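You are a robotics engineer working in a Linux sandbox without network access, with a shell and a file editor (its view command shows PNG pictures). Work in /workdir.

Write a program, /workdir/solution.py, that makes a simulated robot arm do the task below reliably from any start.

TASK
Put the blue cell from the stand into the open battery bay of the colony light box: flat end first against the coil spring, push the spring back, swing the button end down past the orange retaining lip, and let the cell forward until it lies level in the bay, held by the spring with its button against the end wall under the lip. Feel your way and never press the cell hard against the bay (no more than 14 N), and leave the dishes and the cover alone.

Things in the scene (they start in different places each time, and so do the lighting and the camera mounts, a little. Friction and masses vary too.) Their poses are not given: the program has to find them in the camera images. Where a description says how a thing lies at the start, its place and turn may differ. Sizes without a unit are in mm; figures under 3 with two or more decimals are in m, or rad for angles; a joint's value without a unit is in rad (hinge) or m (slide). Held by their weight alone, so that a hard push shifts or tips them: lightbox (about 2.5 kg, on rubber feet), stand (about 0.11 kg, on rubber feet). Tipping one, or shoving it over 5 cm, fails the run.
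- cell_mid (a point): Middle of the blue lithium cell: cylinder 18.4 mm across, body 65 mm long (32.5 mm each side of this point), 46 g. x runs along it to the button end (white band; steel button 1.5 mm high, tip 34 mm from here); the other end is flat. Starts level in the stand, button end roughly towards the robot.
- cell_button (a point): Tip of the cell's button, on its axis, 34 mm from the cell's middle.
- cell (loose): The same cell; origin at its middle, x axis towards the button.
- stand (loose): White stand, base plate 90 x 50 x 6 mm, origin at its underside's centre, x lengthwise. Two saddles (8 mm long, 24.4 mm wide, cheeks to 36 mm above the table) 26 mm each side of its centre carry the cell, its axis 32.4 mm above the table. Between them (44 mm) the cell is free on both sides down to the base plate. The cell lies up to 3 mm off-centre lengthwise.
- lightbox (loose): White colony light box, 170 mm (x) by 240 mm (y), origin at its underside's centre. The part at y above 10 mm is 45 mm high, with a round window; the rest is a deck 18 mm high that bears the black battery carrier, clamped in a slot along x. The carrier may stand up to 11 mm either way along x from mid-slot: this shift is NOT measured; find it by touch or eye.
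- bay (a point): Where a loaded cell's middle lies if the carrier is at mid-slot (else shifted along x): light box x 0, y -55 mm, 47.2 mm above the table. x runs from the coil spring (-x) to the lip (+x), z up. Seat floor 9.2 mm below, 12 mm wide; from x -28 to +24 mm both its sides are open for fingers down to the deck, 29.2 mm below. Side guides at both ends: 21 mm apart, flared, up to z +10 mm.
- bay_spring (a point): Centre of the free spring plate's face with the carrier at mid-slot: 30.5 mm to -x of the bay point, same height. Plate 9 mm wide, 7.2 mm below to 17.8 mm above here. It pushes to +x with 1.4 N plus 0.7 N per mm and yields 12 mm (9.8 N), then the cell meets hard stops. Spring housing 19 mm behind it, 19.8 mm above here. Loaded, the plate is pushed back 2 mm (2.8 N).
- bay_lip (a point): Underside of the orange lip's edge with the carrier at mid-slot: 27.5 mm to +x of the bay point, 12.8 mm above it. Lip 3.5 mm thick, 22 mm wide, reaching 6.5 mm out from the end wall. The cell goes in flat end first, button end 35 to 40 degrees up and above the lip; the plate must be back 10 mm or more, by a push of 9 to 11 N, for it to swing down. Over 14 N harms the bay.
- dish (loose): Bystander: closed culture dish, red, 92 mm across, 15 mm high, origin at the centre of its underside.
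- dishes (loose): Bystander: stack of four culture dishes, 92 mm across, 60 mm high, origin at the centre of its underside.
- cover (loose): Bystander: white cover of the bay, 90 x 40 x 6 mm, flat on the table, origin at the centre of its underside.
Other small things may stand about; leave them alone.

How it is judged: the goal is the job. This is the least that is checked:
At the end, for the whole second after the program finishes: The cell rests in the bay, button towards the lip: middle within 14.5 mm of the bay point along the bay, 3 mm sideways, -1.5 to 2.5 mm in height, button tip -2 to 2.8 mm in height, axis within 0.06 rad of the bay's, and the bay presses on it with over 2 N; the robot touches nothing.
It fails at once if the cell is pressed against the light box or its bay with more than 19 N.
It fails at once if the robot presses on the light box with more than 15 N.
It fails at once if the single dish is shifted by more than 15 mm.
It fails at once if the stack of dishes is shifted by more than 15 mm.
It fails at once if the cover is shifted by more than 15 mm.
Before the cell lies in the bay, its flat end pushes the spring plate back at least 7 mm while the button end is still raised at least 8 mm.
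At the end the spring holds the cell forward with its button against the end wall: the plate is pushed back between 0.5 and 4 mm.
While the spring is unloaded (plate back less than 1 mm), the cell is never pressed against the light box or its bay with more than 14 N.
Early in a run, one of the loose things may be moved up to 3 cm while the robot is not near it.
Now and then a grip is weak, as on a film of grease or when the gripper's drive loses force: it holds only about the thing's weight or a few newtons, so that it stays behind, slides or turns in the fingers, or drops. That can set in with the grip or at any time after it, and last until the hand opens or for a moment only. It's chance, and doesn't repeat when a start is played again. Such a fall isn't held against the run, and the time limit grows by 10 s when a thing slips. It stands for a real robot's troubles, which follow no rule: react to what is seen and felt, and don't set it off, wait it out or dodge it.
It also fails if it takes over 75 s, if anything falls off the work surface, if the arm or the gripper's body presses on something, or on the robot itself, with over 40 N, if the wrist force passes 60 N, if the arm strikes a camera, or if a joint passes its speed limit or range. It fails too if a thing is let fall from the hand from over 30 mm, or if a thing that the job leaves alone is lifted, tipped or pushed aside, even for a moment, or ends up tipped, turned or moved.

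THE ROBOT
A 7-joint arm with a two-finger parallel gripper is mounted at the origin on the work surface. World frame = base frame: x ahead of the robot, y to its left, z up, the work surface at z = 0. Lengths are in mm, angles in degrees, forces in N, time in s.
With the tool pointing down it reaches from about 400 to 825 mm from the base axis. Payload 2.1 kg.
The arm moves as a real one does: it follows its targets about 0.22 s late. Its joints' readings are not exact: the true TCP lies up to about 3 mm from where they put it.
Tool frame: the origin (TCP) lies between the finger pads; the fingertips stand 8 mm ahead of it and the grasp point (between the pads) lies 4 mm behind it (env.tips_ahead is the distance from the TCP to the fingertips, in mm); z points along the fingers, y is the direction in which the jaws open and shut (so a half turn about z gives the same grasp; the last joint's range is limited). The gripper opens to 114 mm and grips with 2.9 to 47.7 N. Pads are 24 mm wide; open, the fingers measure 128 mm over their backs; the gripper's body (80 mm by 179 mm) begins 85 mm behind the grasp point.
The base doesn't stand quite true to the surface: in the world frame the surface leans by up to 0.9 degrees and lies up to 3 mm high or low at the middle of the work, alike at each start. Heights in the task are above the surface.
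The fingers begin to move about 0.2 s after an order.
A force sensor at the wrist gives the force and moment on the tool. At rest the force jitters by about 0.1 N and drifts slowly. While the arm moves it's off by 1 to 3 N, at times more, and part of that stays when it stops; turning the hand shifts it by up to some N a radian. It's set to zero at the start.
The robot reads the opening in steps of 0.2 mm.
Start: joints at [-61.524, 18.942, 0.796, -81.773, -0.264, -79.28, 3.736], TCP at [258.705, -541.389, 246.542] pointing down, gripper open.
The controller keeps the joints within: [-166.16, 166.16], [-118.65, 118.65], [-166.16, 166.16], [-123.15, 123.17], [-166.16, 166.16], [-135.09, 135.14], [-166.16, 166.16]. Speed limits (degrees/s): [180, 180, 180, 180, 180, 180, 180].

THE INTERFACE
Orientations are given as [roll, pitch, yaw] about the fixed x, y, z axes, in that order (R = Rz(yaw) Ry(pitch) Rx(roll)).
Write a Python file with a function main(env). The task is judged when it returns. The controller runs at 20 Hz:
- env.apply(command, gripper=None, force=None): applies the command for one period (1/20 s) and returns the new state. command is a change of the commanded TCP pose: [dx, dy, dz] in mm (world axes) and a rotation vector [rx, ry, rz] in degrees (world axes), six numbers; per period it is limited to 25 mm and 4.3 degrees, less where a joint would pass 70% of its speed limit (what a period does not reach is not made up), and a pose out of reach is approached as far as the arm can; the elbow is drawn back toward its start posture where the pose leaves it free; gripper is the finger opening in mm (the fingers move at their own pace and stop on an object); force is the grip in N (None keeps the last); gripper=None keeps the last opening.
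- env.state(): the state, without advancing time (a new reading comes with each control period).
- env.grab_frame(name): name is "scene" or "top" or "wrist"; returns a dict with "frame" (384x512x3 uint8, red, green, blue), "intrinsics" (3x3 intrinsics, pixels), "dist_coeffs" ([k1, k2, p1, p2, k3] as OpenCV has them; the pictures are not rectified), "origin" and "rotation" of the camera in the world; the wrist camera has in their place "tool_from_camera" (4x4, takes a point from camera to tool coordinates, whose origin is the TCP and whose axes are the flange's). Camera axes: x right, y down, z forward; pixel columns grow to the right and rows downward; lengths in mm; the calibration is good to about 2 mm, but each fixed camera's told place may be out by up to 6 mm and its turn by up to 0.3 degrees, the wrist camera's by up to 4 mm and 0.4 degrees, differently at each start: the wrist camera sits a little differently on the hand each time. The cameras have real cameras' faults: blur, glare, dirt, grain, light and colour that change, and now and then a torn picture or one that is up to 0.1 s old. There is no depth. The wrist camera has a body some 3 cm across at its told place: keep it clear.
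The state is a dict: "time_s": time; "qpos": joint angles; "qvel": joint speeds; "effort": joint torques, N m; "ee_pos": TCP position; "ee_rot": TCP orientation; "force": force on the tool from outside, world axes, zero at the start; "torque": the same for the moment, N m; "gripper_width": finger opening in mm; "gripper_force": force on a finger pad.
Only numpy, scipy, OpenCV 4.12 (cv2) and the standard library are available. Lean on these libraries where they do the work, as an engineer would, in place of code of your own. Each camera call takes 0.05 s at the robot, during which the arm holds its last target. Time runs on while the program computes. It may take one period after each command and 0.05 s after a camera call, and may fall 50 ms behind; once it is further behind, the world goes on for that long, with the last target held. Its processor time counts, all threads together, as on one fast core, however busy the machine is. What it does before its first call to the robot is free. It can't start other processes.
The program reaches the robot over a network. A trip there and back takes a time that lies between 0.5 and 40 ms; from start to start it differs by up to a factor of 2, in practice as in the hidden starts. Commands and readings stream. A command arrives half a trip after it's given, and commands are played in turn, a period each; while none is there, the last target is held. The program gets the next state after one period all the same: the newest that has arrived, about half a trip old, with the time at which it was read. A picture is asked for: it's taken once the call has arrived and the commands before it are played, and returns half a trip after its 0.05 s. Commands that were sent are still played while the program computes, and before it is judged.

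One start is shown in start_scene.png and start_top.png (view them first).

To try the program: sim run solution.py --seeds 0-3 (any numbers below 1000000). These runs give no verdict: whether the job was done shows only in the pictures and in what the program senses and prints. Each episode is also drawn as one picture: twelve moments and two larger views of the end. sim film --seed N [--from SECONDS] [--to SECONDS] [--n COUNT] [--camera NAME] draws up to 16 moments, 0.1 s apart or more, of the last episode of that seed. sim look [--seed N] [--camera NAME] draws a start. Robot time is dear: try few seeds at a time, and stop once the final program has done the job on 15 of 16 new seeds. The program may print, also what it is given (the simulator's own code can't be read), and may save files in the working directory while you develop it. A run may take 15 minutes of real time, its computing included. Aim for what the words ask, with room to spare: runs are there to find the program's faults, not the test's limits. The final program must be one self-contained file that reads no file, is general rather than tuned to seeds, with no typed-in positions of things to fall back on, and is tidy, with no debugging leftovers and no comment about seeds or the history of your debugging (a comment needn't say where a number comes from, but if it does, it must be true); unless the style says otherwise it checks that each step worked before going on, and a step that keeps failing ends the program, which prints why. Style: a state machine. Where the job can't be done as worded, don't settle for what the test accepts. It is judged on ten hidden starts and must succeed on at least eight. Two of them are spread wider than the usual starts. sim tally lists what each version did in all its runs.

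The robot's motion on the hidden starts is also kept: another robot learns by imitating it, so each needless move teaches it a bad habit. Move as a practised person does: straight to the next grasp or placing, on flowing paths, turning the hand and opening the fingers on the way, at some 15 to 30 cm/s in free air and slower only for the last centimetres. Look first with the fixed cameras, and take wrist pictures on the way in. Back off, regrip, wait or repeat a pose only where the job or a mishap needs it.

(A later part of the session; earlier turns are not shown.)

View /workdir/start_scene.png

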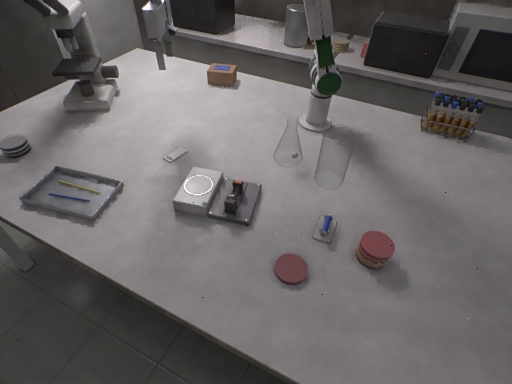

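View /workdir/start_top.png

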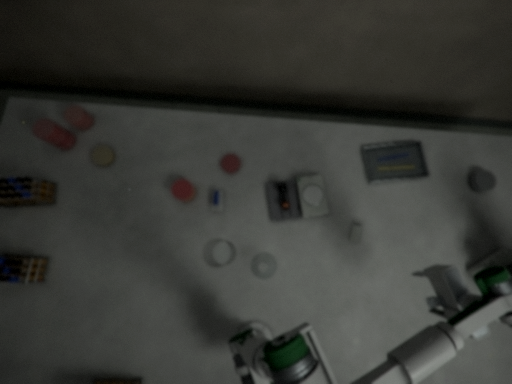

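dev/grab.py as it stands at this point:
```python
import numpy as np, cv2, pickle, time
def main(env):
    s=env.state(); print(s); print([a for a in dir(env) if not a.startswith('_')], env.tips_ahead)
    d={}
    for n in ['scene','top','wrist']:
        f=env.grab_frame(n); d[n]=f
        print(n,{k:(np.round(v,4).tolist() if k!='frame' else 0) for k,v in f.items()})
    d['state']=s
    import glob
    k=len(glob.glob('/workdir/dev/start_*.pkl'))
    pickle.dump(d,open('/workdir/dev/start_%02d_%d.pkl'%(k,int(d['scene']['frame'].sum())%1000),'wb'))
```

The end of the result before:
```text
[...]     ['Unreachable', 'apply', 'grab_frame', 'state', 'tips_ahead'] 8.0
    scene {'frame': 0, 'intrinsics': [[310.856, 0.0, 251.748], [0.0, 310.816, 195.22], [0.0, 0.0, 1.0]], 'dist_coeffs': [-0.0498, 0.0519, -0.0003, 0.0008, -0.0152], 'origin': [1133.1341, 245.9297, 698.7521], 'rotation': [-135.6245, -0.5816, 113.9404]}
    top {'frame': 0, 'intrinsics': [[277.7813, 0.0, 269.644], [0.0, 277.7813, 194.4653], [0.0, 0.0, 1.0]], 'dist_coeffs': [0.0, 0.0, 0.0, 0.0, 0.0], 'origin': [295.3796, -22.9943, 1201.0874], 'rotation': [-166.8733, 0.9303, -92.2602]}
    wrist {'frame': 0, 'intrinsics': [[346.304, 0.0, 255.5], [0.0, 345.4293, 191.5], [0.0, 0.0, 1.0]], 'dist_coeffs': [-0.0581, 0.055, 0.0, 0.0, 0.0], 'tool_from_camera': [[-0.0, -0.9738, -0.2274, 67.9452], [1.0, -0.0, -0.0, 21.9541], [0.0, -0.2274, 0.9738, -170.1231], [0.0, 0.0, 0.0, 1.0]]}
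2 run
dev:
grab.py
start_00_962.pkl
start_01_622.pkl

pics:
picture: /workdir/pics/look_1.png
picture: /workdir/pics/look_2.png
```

```bash
cd /workdir; sim run dev/grab.py --seeds 2-9 | grep -v -e effort -e qpos -e '^   *-' ; ls dev pics; python3 -c "
import cv2,scipy,numpy;print(cv2.__version__,scipy.__version__,numpy.__version__)"; python3 -c "import matplotlib"
```

View /workdir/pics/look_1.png

View /workdir/pics/look_2.png

```text
seed 2: ran (1.46 s)
  peaks (forces smoothed over 0.04 s; joint_speed as a share of its limit): {'wrist_N': 0.24, 'joint_speed': 0.0}
  printed:
    ['Unreachable', 'apply', 'grab_frame', 'state', 'tips_ahead'] 8.0
    scene {'frame': 0, 'intrinsics': [[310.856, 0.0, 251.748], [0.0, 310.816, 195.22], [0.0, 0.0, 1.0]], 'dist_coeffs': [-0.0498, 0.0519, -0.0003, 0.0008, -0.0152], 'origin': [1149.5041, 273.348, 723.1666], 'rotation': [-135.6184, 0.7622, 116.5297]}
    top {'frame': 0, 'intrinsics': [[277.7813, 0.0, 269.644], [0.0, 277.7813, 194.4653], [0.0, 0.0, 1.0]], 'dist_coeffs': [0.0, 0.0, 0.0, 0.0, 0.0], 'origin': [306.7768, -6.0729, 1206.5712], 'rotation': [-167.0681, 0.2512, -95.8294]}
    wrist {'frame': 0, 'intrinsics': [[346.304, 0.0, 255.5], [0.0, 345.4293, 191.5], [0.0, 0.0, 1.0]], 'dist_coeffs': [-0.0581, 0.055, 0.0, 0.0, 0.0], 'tool_from_camera': [[-0.0, -0.9738, -0.2274, 67.9389], [1.0, -0.0, -0.0, 21.9463], [0.0, -0.2274, 0.9738, -170.1259], [0.0, 0.0, 0.0, 1.0]]}
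seed 3: ran (1.47 s)
  peaks (forces smoothed over 0.04 s; joint_speed as a share of its limit): {'wrist_N': 0.24, 'joint_speed': 0.0}
  printed:
    ['Unreachable', 'apply', 'grab_frame', 'state', 'tips_ahead'] 8.0
    scene {'frame': 0, 'intrinsics': [[310.856, 0.0, 251.748], [0.0, 310.816, 195.22], [0.0, 0.0, 1.0]], 'dist_coeffs': [-0.0498, 0.0519, -0.0003, 0.0008, -0.0152], 'origin': [1148.7206, 257.8996, 724.3399], 'rotation': [-135.9991, 0.1866, 115.8278]}
    top {'frame': 0, 'intrinsics': [[277.7813, 0.0, 269.644], [0.0, 277.7813, 194.4653], [0.0, 0.0, 1.0]], 'dist_coeffs': [0.0, 0.0, 0.0, 0.0, 0.0], 'origin': [319.8011, -22.8768, 1207.4539], 'rotation': [-168.8315, 0.6931, -88.6777]}
    wrist {'frame': 0, 'intrinsics': [[346.304, 0.0, 255.5], [0.0, 345.4293, 191.5], [0.0, 0.0, 1.0]], 'dist_coeffs': [-0.0581, 0.055, 0.0, 0.0, 0.0], 'tool_from_camera': [[-0.0, -0.9738, -0.2274, 67.9438], [1.0, -0.0, -0.0, 21.9542], [0.0, -0.2274, 0.9738, -170.1217], [0.0, 0.0, 0.0, 1.0]]}
seed 4: ran (1.46 s)
  peaks (forces smoothed over 0.04 s; joint_speed as a share of its limit): {'wrist_N': 0.24, 'joint_speed': 0.0}
  printed:
    ['Unreachable', 'apply', 'grab_frame', 'state', 'tips_ahead'] 8.0
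    scene {'frame': 0, 'intrinsics': [[310.856, 0.0, 251.748], [0.0, 310.816, 195.22], [0.0, 0.0, 1.0]], 'dist_coeffs': [-0.0498, 0.0519, -0.0003, 0.0008, -0.0152], 'origin': [1146.2937, 282.9843, 724.1231], 'rotation': [-134.5493, 0.1484, 114.8119]}
    top {'frame': 0, 'intrinsics': [[277.7813, 0.0, 269.644], [0.0, 277.7813, 194.4653], [0.0, 0.0, 1.0]], 'dist_coeffs': [0.0, 0.0, 0.0, 0.0, 0.0], 'origin': [296.4156, -36.1183, 1204.4002], 'rotation': [-166.7544, 0.1066, -85.1024]}
    wrist {'frame': 0, 'intrinsics': [[346.304, 0.0, 255.5], [0.0, 345.4293, 191.5], [0.0, 0.0, 1.0]], 'dist_coeffs': [-0.0581, 0.055, 0.0, 0.0, 0.0], 'tool_from_camera': [[-0.0, -0.9738, -0.2274, 67.9471], [1.0, -0.0, -0.0, 21.9553], [0.0, -0.2274, 0.9738, -170.1236], [0.0, 0.0, 0.0, 1.0]]}
seed 5: ran (1.47 s)
  peaks (forces smoothed over 0.04 s; joint_speed as a share of its limit): {'wrist_N': 0.24, 'joint_speed': 0.0}
  printed:
    ['Unreachable', 'apply', 'grab_frame', 'state', 'tips_ahead'] 8.0
    scene {'frame': 0, 'intrinsics': [[310.856, 0.0, 251.748], [0.0, 310.816, 195.22], [0.0, 0.0, 1.0]], 'dist_coeffs': [-0.0498, 0.0519, -0.0003, 0.0008, -0.0152], 'origin': [1136.5274, 254.9862, 723.0783], 'rotation': [-136.0181, -1.0782, 117.3795]}
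    top {'frame': 0, 'intrinsics': [[277.7813, 0.0, 269.644], [0.0, 277.7813, 194.4653], [0.0, 0.0, 1.0]], 'dist_coeffs': [0.0, 0.0, 0.0, 0.0, 0.0], 'origin': [305.3858, -11.0956, 1192.2832], 'rotation': [-167.5117, 0.5652, -96.0218]}
    wrist {'frame': 0, 'intrinsics': [[346.304, 0.0, 255.5], [0.0, 345.4293, 191.5], [0.0, 0.0, 1.0]], 'dist_coeffs': [-0.0581, 0.055, 0.0, 0.0, 0.0], 'tool_from_camera': [[-0.0, -0.9738, -0.2274, 67.9387], [1.0, -0.0, -0.0, 21.9485], [0.0, -0.2274, 0.9738, -170.1234], [0.0, 0.0, 0.0, 1.0]]}
seed 6: ran (1.47 s)
  peaks (forces smoothed over 0.04 s; joint_speed as a share of its limit): {'wrist_N': 0.24, 'joint_speed': 0.0}
  printed:
    ['Unreachable', 'apply', 'grab_frame', 'state', 'tips_ahead'] 8.0
    scene {'frame': 0, 'intrinsics': [[310.856, 0.0, 251.748], [0.0, 310.816, 195.22], [0.0, 0.0, 1.0]], 'dist_coeffs': [-0.0498, 0.0519, -0.0003, 0.0008, -0.0152], 'origin': [1131.8184, 261.3506, 729.7578], 'rotation': [-136.4729, -0.2467, 115.1061]}
    top {'frame': 0, 'intrinsics': [[277.7813, 0.0, 269.644], [0.0, 277.7813, 194.4653], [0.0, 0.0, 1.0]], 'dist_coeffs': [0.0, 0.0, 0.0, 0.0, 0.0], 'origin': [332.5381, -37.1085, 1194.691], 'rotation': [-168.2149, 0.1404, -89.2806]}
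    wrist {'frame': 0, 'intrinsics': [[346.304, 0.0, 255.5], [0.0, 345.4293, 191.5], [0.0, 0.0, 1.0]], 'dist_coeffs': [-0.0581, 0.055, 0.0, 0.0, 0.0], 'tool_from_camera': [[-0.0, -0.9738, -0.2274, 67.9454], [1.0, -0.0, -0.0, 21.9545], [0.0, -0.2274, 0.9738, -170.1228], [0.0, 0.0, 0.0, 1.0]]}
seed 7: ran (1.47 s)
  peaks (forces smoothed over 0.04 s; joint_speed as a share of its limit): {'wrist_N': 0.24, 'joint_speed': 0.0}
  printed:
    ['Unreachable', 'apply', 'grab_frame', 'state', 'tips_ahead'] 8.0
    scene {'frame': 0, 'intrinsics': [[310.856, 0.0, 251.748], [0.0, 310.816, 195.22], [0.0, 0.0, 1.0]], 'dist_coeffs': [-0.0498, 0.0519, -0.0003, 0.0008, -0.0152], 'origin': [1124.5937, 250.1665, 698.0665], 'rotation': [-135.4856, 0.8268, 115.4383]}
    top {'frame': 0, 'intrinsics': [[277.7813, 0.0, 269.644], [0.0, 277.7813, 194.4653], [0.0, 0.0, 1.0]], 'dist_coeffs': [0.0, 0.0, 0.0, 0.0, 0.0], 'origin': [292.2715, -32.3209, 1185.026], 'rotation': [-166.5046, -0.0945, -83.9072]}
    wrist {'frame': 0, 'intrinsics': [[346.304, 0.0, 255.5], [0.0, 345.4293, 191.5], [0.0, 0.0, 1.0]], 'dist_coeffs': [-0.0581, 0.055, 0.0, 0.0, 0.0], 'tool_from_camera': [[-0.0, -0.9738, -0.2274, 67.9492], [1.0, -0.0, -0.0, 21.9531], [0.0, -0.2274, 0.9738, -170.1277], [0.0, 0.0, 0.0, 1.0]]}
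seed 8: ran (1.47 s)
  peaks (forces smoothed over 0.04 s; joint_speed as a share of its limit): {'wrist_N': 0.24, 'joint_speed': 0.0}
  printed:
    ['Unreachable', 'apply', 'grab_frame', 'state', 'tips_ahead'] 8.0
    scene {'frame': 0, 'intrinsics': [[310.856, 0.0, 251.748], [0.0, 310.816, 195.22], [0.0, 0.0, 1.0]], 'dist_coeffs': [-0.0498, 0.0519, -0.0003, 0.0008, -0.0152], 'origin': [1163.6523, 266.5657, 698.0783], 'rotation': [-132.5564, 0.6529, 115.0943]}
    top {'frame': 0, 'intrinsics': [[277.7813, 0.0, 269.644], [0.0, 277.7813, 194.4653], [0.0, 0.0, 1.0]], 'dist_coeffs': [0.0, 0.0, 0.0, 0.0, 0.0], 'origin': [327.3563, -14.5053, 1197.2069], 'rotation': [-168.1717, 0.1067, -95.818]}
    wrist {'frame': 0, 'intrinsics': [[346.304, 0.0, 255.5], [0.0, 345.4293, 191.5], [0.0, 0.0, 1.0]], 'dist_coeffs': [-0.0581, 0.055, 0.0, 0.0, 0.0], 'tool_from_camera': [[-0.0, -0.9738, -0.2274, 67.9397], [1.0, -0.0, -0.0, 21.9457], [0.0, -0.2274, 0.9738, -170.1272], [0.0, 0.0, 0.0, 1.0]]}
seed 9: ran (1.46 s)
  peaks (forces smoothed over 0.04 s; joint_speed as a share of its limit): {'wrist_N': 0.24, 'joint_speed': 0.0}
  printed:
    ['Unreachable', 'apply', 'grab_frame', 'state', 'tips_ahead'] 8.0
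    scene {'frame': 0, 'intrinsics': [[310.856, 0.0, 251.748], [0.0, 310.816, 195.22], [0.0, 0.0, 1.0]], 'dist_coeffs': [-0.0498, 0.0519, -0.0003, 0.0008, -0.0152], 'origin': [1137.8194, 274.3014, 710.0504], 'rotation': [-135.0177, -0.4228, 116.7365]}
    top {'frame': 0, 'intrinsics': [[277.7813, 0.0, 269.644], [0.0, 277.7813, 194.4653], [0.0, 0.0, 1.0]], 'dist_coeffs': [0.0, 0.0, 0.0, 0.0, 0.0], 'origin': [305.7173, -23.7196, 1205.8367], 'rotation': [-166.8327, 0.6661, -92.5923]}
    wrist {'frame': 0, 'intrinsics': [[346.304, 0.0, 255.5], [0.0, 345.4293, 191.5], [0.0, 0.0, 1.0]], 'dist_coeffs': [-0.0581, 0.055, 0.0, 0.0, 0.0], 'tool_from_camera': [[-0.0, -0.9738, -0.2274, 67.9383], [1.0, -0.0, -0.0, 21.9503], [0.0, -0.2274, 0.9738, -170.1211], [0.0, 0.0, 0.0, 1.0]]}
8 run
dev:
grab.py
start_00_962.pkl
start_01_622.pkl
start_02_828.pkl
start_03_278.pkl
start_04_740.pkl
start_05_114.pkl
start_06_31.pkl
start_07_502.pkl
start_08_839.pkl
start_09_562.pkl

pics:
look_1.png
look_2.png
4.12.0 1.16.1 2.3.5
Traceback (most recent call last):
  File "<string>", line 1, in <module>
    import matplotlib
ModuleNotFoundError: No module named 'matplotlib'
```

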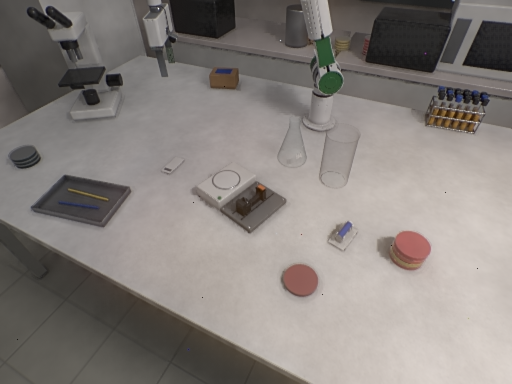

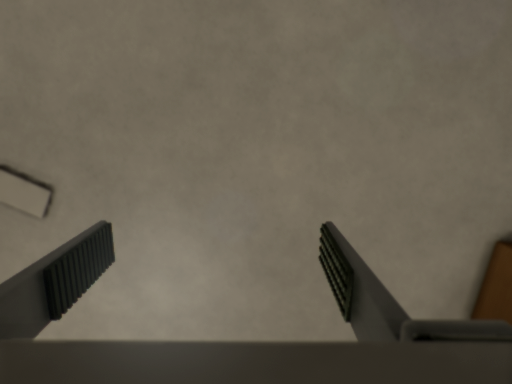

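```bash
cd /workdir; cat > dev/util.py <<'E'
import numpy as np, cv2, pickle, glob
from scipy.spatial.transform import Rotation as Rot
def rpy(a): return Rot.from_euler('xyz',a,degrees=True).as_matrix()
def proj(f,P,R=None,o=None):
    if R is None: R=rpy(f['rotation']); o=np.array(f['origin'])
    Q=(P.reshape(-1,3)-o)@R
    return cv2.projectPoints(Q,np.zeros(3),np.zeros(3),np.array(f['intrinsics']),np.array(f['dist_coeffs'],float))[0].reshape(P.shape[:-1]+(2,))
def ortho(f,z,x0=200,x1=900,y0=-450,y1=500,s=1.5):
    X,Y=np.meshgrid(np.arange(x1,x0,-s),np.arange(y1,y0,-s),indexing='ij')
    uv=proj(f,np.stack([X,Y,X*0+z],-1).astype(float)).astype(np.float32)
    return cv2.remap(f['frame'],uv[...,0],uv[...,1],cv2.INTER_CUBIC)
def norm(im): return np.clip(im*(170/np.median(im)),0,255).astype(np.uint8)
E
cd dev; python3 -c "
from util import *
fs=sorted(glob.glob('start_*.pkl'))
for n in ['scene','top']:
  ims=[norm(ortho(pickle.load(open(p,'rb'))[n],30)) for p in fs[:9]]
  cv2.imwrite('o_%s.png'%n,np.vstack([np.hstack(ims[i:i+3]) for i in (0,3,6)])[...,::-1])
ims=[cv2.resize(pickle.load(open(p,'rb'))['scene']['frame'][130:300,150:430],None,fx=2.3,fy=2.3,interpolation=cv2.INTER_CUBIC) for p in fs[:9]]
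cv2.imwrite('raw.png',np.vstack([np.hstack(ims[i:i+3]) for i in (0,3,6)])[...,::-1])
"
```

View /workdir/dev/o_scene.png

View /workdir/dev/o_top.png

View /workdir/dev/raw.png

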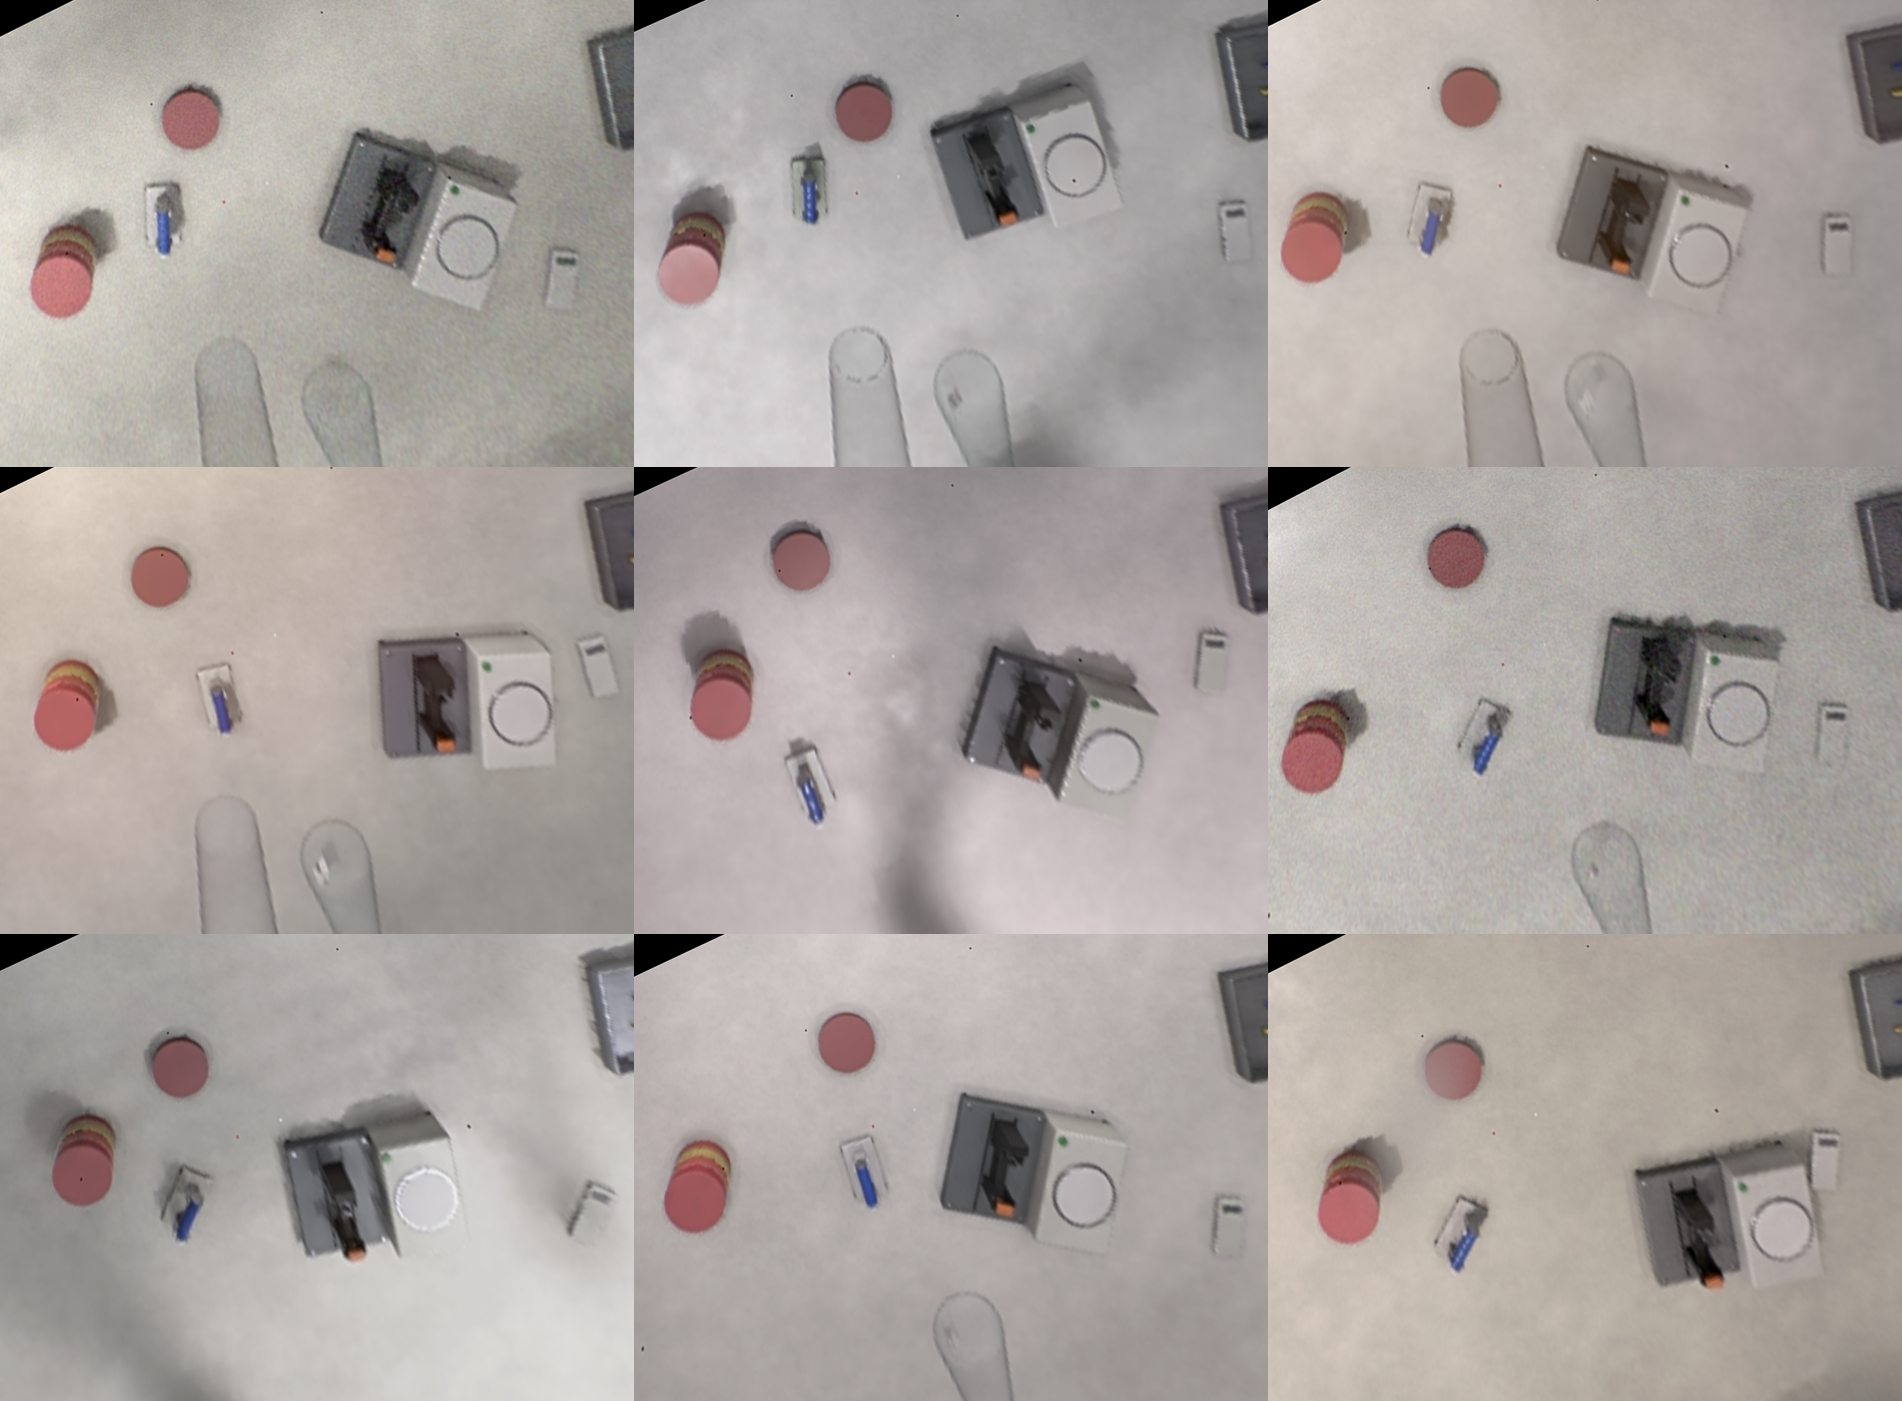

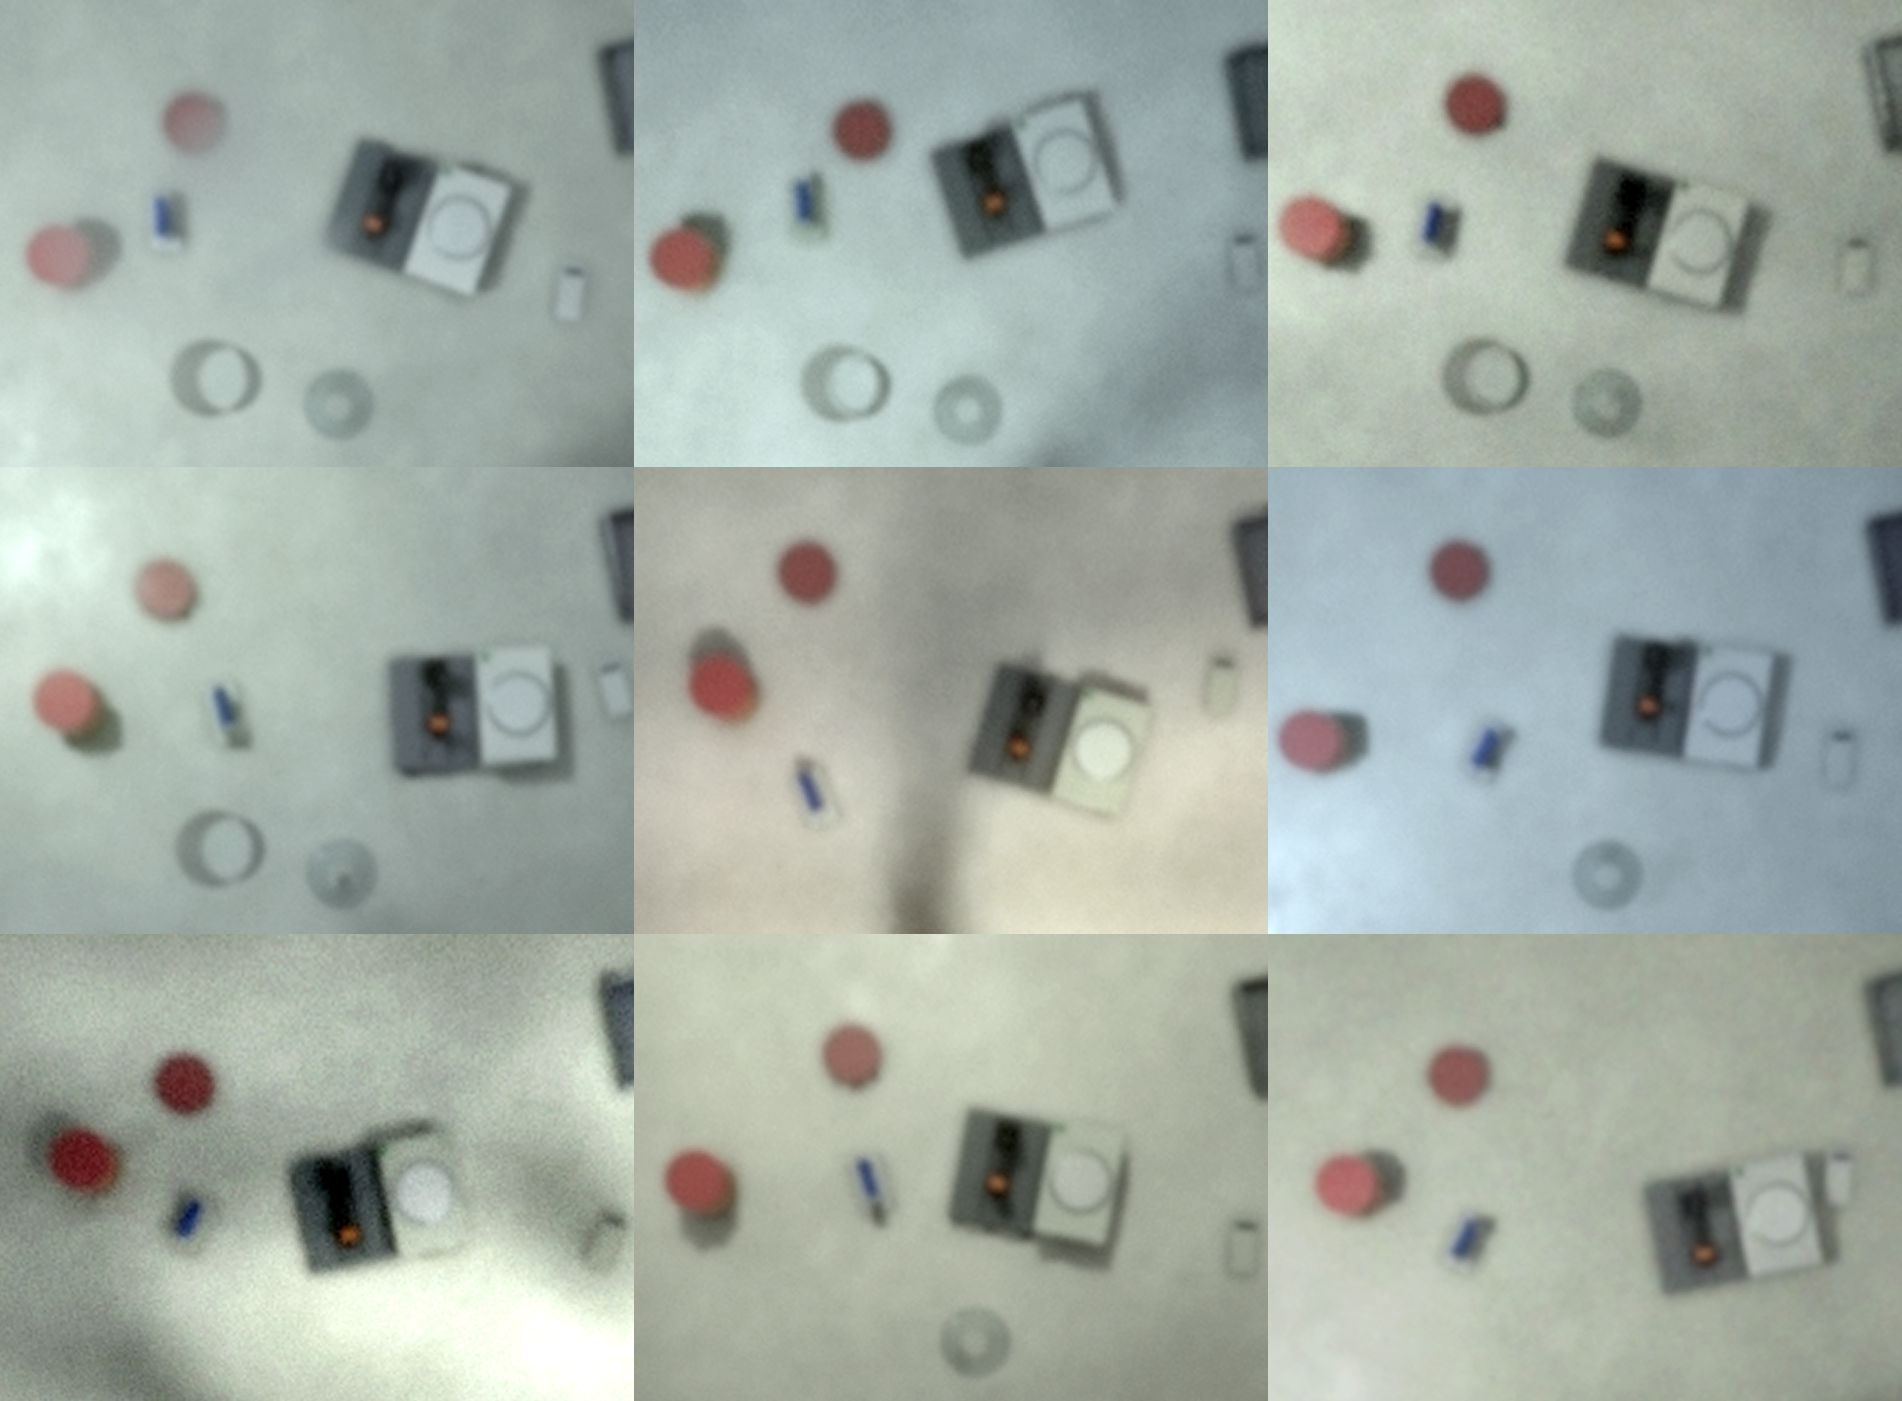

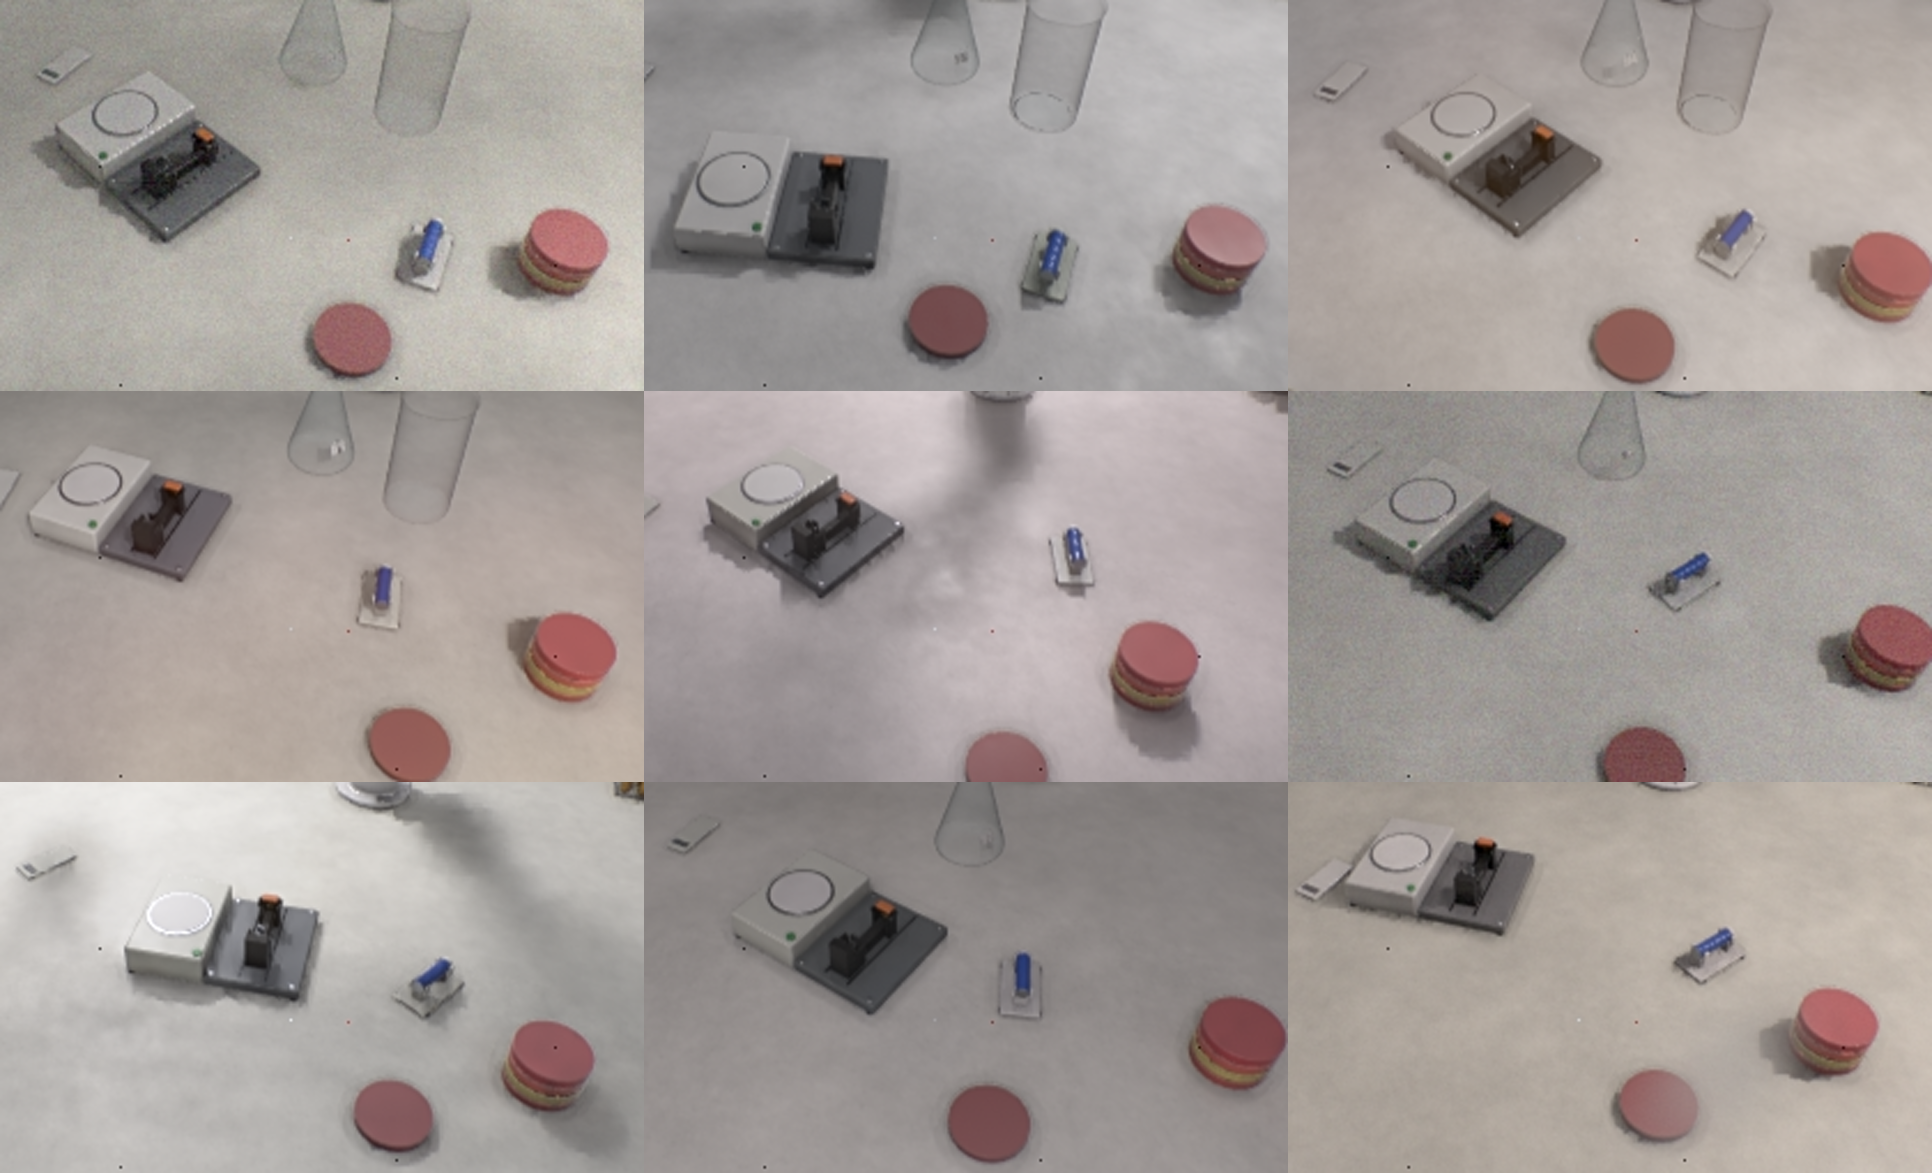

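```bash
cd /workdir; cat > dev/explore.py <<'E'
import numpy as np, cv2, pickle
from scipy.spatial.transform import Rotation as Rot
def rpy(a): return Rot.from_euler('xyz',a,degrees=True)
def main(env):
    s=env.state(); C={'p':np.array(s['ee_pos']),'R':rpy(s['ee_rot'])}; log=[]; pics=[]
    def step(p,R,g=None,f=None):
        s=env.apply(np.r_[p-C['p'],(R*C['R'].inv()).as_rotvec(degrees=True)],g,f); C['p']=p;C['R']=R
        log.append((p,R.as_quat(),s)); return s
    def move(p,R,g=None,v=200,hold=12):
        p=np.array(p,float);p0=C['p'];R0=C['R'];rv=(R*R0.inv()).as_rotvec()
        n=int(max(np.linalg.norm(p-p0)/v,np.degrees(np.linalg.norm(rv))/40,.5)*20*1.3)
        for i in range(1,n+1):
            u=i/n;u=u*u*(3-2*u); s=step(p0+(p-p0)*u,Rot.from_rotvec(rv*u)*R0,g)
        for i in range(hold): s=step(p,R)
        print(round(s['time_s'],2),np.round(s['ee_pos']-p,2),np.round((rpy(s['ee_rot'])*R.inv()).as_rotvec(degrees=True),2),np.round(s['force'],2),np.round(s['qpos']))
    def pic():
        f=env.grab_frame('wrist'); f['state']=env.state(); pics.append(f)
    def H(yaw,tilt): return rpy([0,0,yaw])*rpy([0,tilt,0])*rpy([180,0,0])
    move([570,-30,220],H(-16,0)); pic()
    move([570,-30,130],H(-16,0)); pic()
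    move([570,-30,90],H(-16,0)); pic()
    move([560,-30,120],H(-16,35)); pic()
    move([560,-30,90],H(-16,35)); pic()
    move([570,-30,100],H(-16,-18)); pic()
    move([570,-30,110],H(60,25)); pic()
    move([570,-30,110],H(-90,25)); pic()
    move([564,251,150],H(-12,0),g=60); pic()
    move([564,251,100],H(-12,0),g=45); pic()
    move([564,251,70],H(-12,0)); pic()
    move([564,251,70],H(-12,-15),g=18.4); pic()
    pickle.dump((log,pics),open('/workdir/dev/ex1.pkl','wb'))
E
sim run dev/explore.py --seeds 2; cd dev; python3 -c "
from util import *
log,pics=pickle.load(open('ex1.pkl','rb'))
ims=[cv2.resize(f['frame'],None,fx=1.25,fy=1.25) for f in pics]
cv2.imwrite('raw.png',np.vstack([np.hstack(ims[i:i+3]) for i in (0,3,6,9)])[...,::-1])
"
```

View /workdir/dev/raw.png

```text
seed 2: ran (29.89 s)
  peaks (forces smoothed over 0.04 s; joint_speed as a share of its limit): {'wrist_N': 0.67, 'joint_speed': 0.31}
  printed:
    4.45 [-1.97 -2.65  4.48] [-0.18 -0.45 -0.2 ] [0.29 0.23 0.23] [ -9.  14.  12. -91.  -3. -75.  19.]
    5.75 [-2.   -2.48  4.58] [-0.18 -0.45 -0.18] [ 0.06 -0.02  0.09] [ -5.  18.   7. -97.  -3. -64.  19.]
    7.06 [-2.38 -2.47  4.23] [-0.17 -0.41 -0.18] [0.26 0.34 0.04] [ -2.  21.   3. -99.  -2. -59.  18.]
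    8.81 [-1.76 -1.02  4.44] [-0.26 -0.47  0.02] [ 0.39 -0.56 -0.28] [  -8.   42.    8.  -70.    3. -103.   15.]
    10.12 [-1.9  -3.07  4.57] [-0.26 -0.43 -0.18] [ 0.2   0.18 -0.48] [  -8.   43.    8.  -71.    3. -100.   15.]
    12.47 [-2.21 -2.72  4.39] [-0.14 -0.4  -0.21] [ 0.04  0.01 -0.07] [   8.   12.   -4. -114.   -9.  -37.   26.]
    15.87 [-2.04 -2.57  4.56] [ 0.34 -0.31 -0.13] [-0.6   1.09 -0.04] [  9.  30.   3. -89. -20. -79. -41.]
    21.38 [-1.91 -2.48  4.46] [-0.47  0.11 -0.15] [-0.08  0.03 -0.39] [-11.  26.  -3. -92.  27. -70.  65.]
    24.62 [-1.87 -2.77  4.45] [-0.16 -0.46 -0.19] [0.27 0.18 0.19] [ 20.  22.  10. -89.  -4. -69.  43.]
    25.93 [-2.33 -2.66  4.25] [-0.16 -0.42 -0.18] [0.24 0.12 0.06] [ 23.  25.   6. -92.  -3. -63.  42.]
    27.23 [-2.24 -2.63  4.29] [-0.15 -0.43 -0.18] [-0.09  0.04  0.1 ] [ 25.  27.   4. -93.  -2. -59.  41.]
    28.53 [-1.94 -2.91  4.32] [-0.12 -0.42 -0.3 ] [0.11 0.27 0.03] [  37.   22.   -4. -104.  -13.  -43.   54.]
seed 2 drawn, picture: /workdir/pics/film_11_2.png
1 run
```

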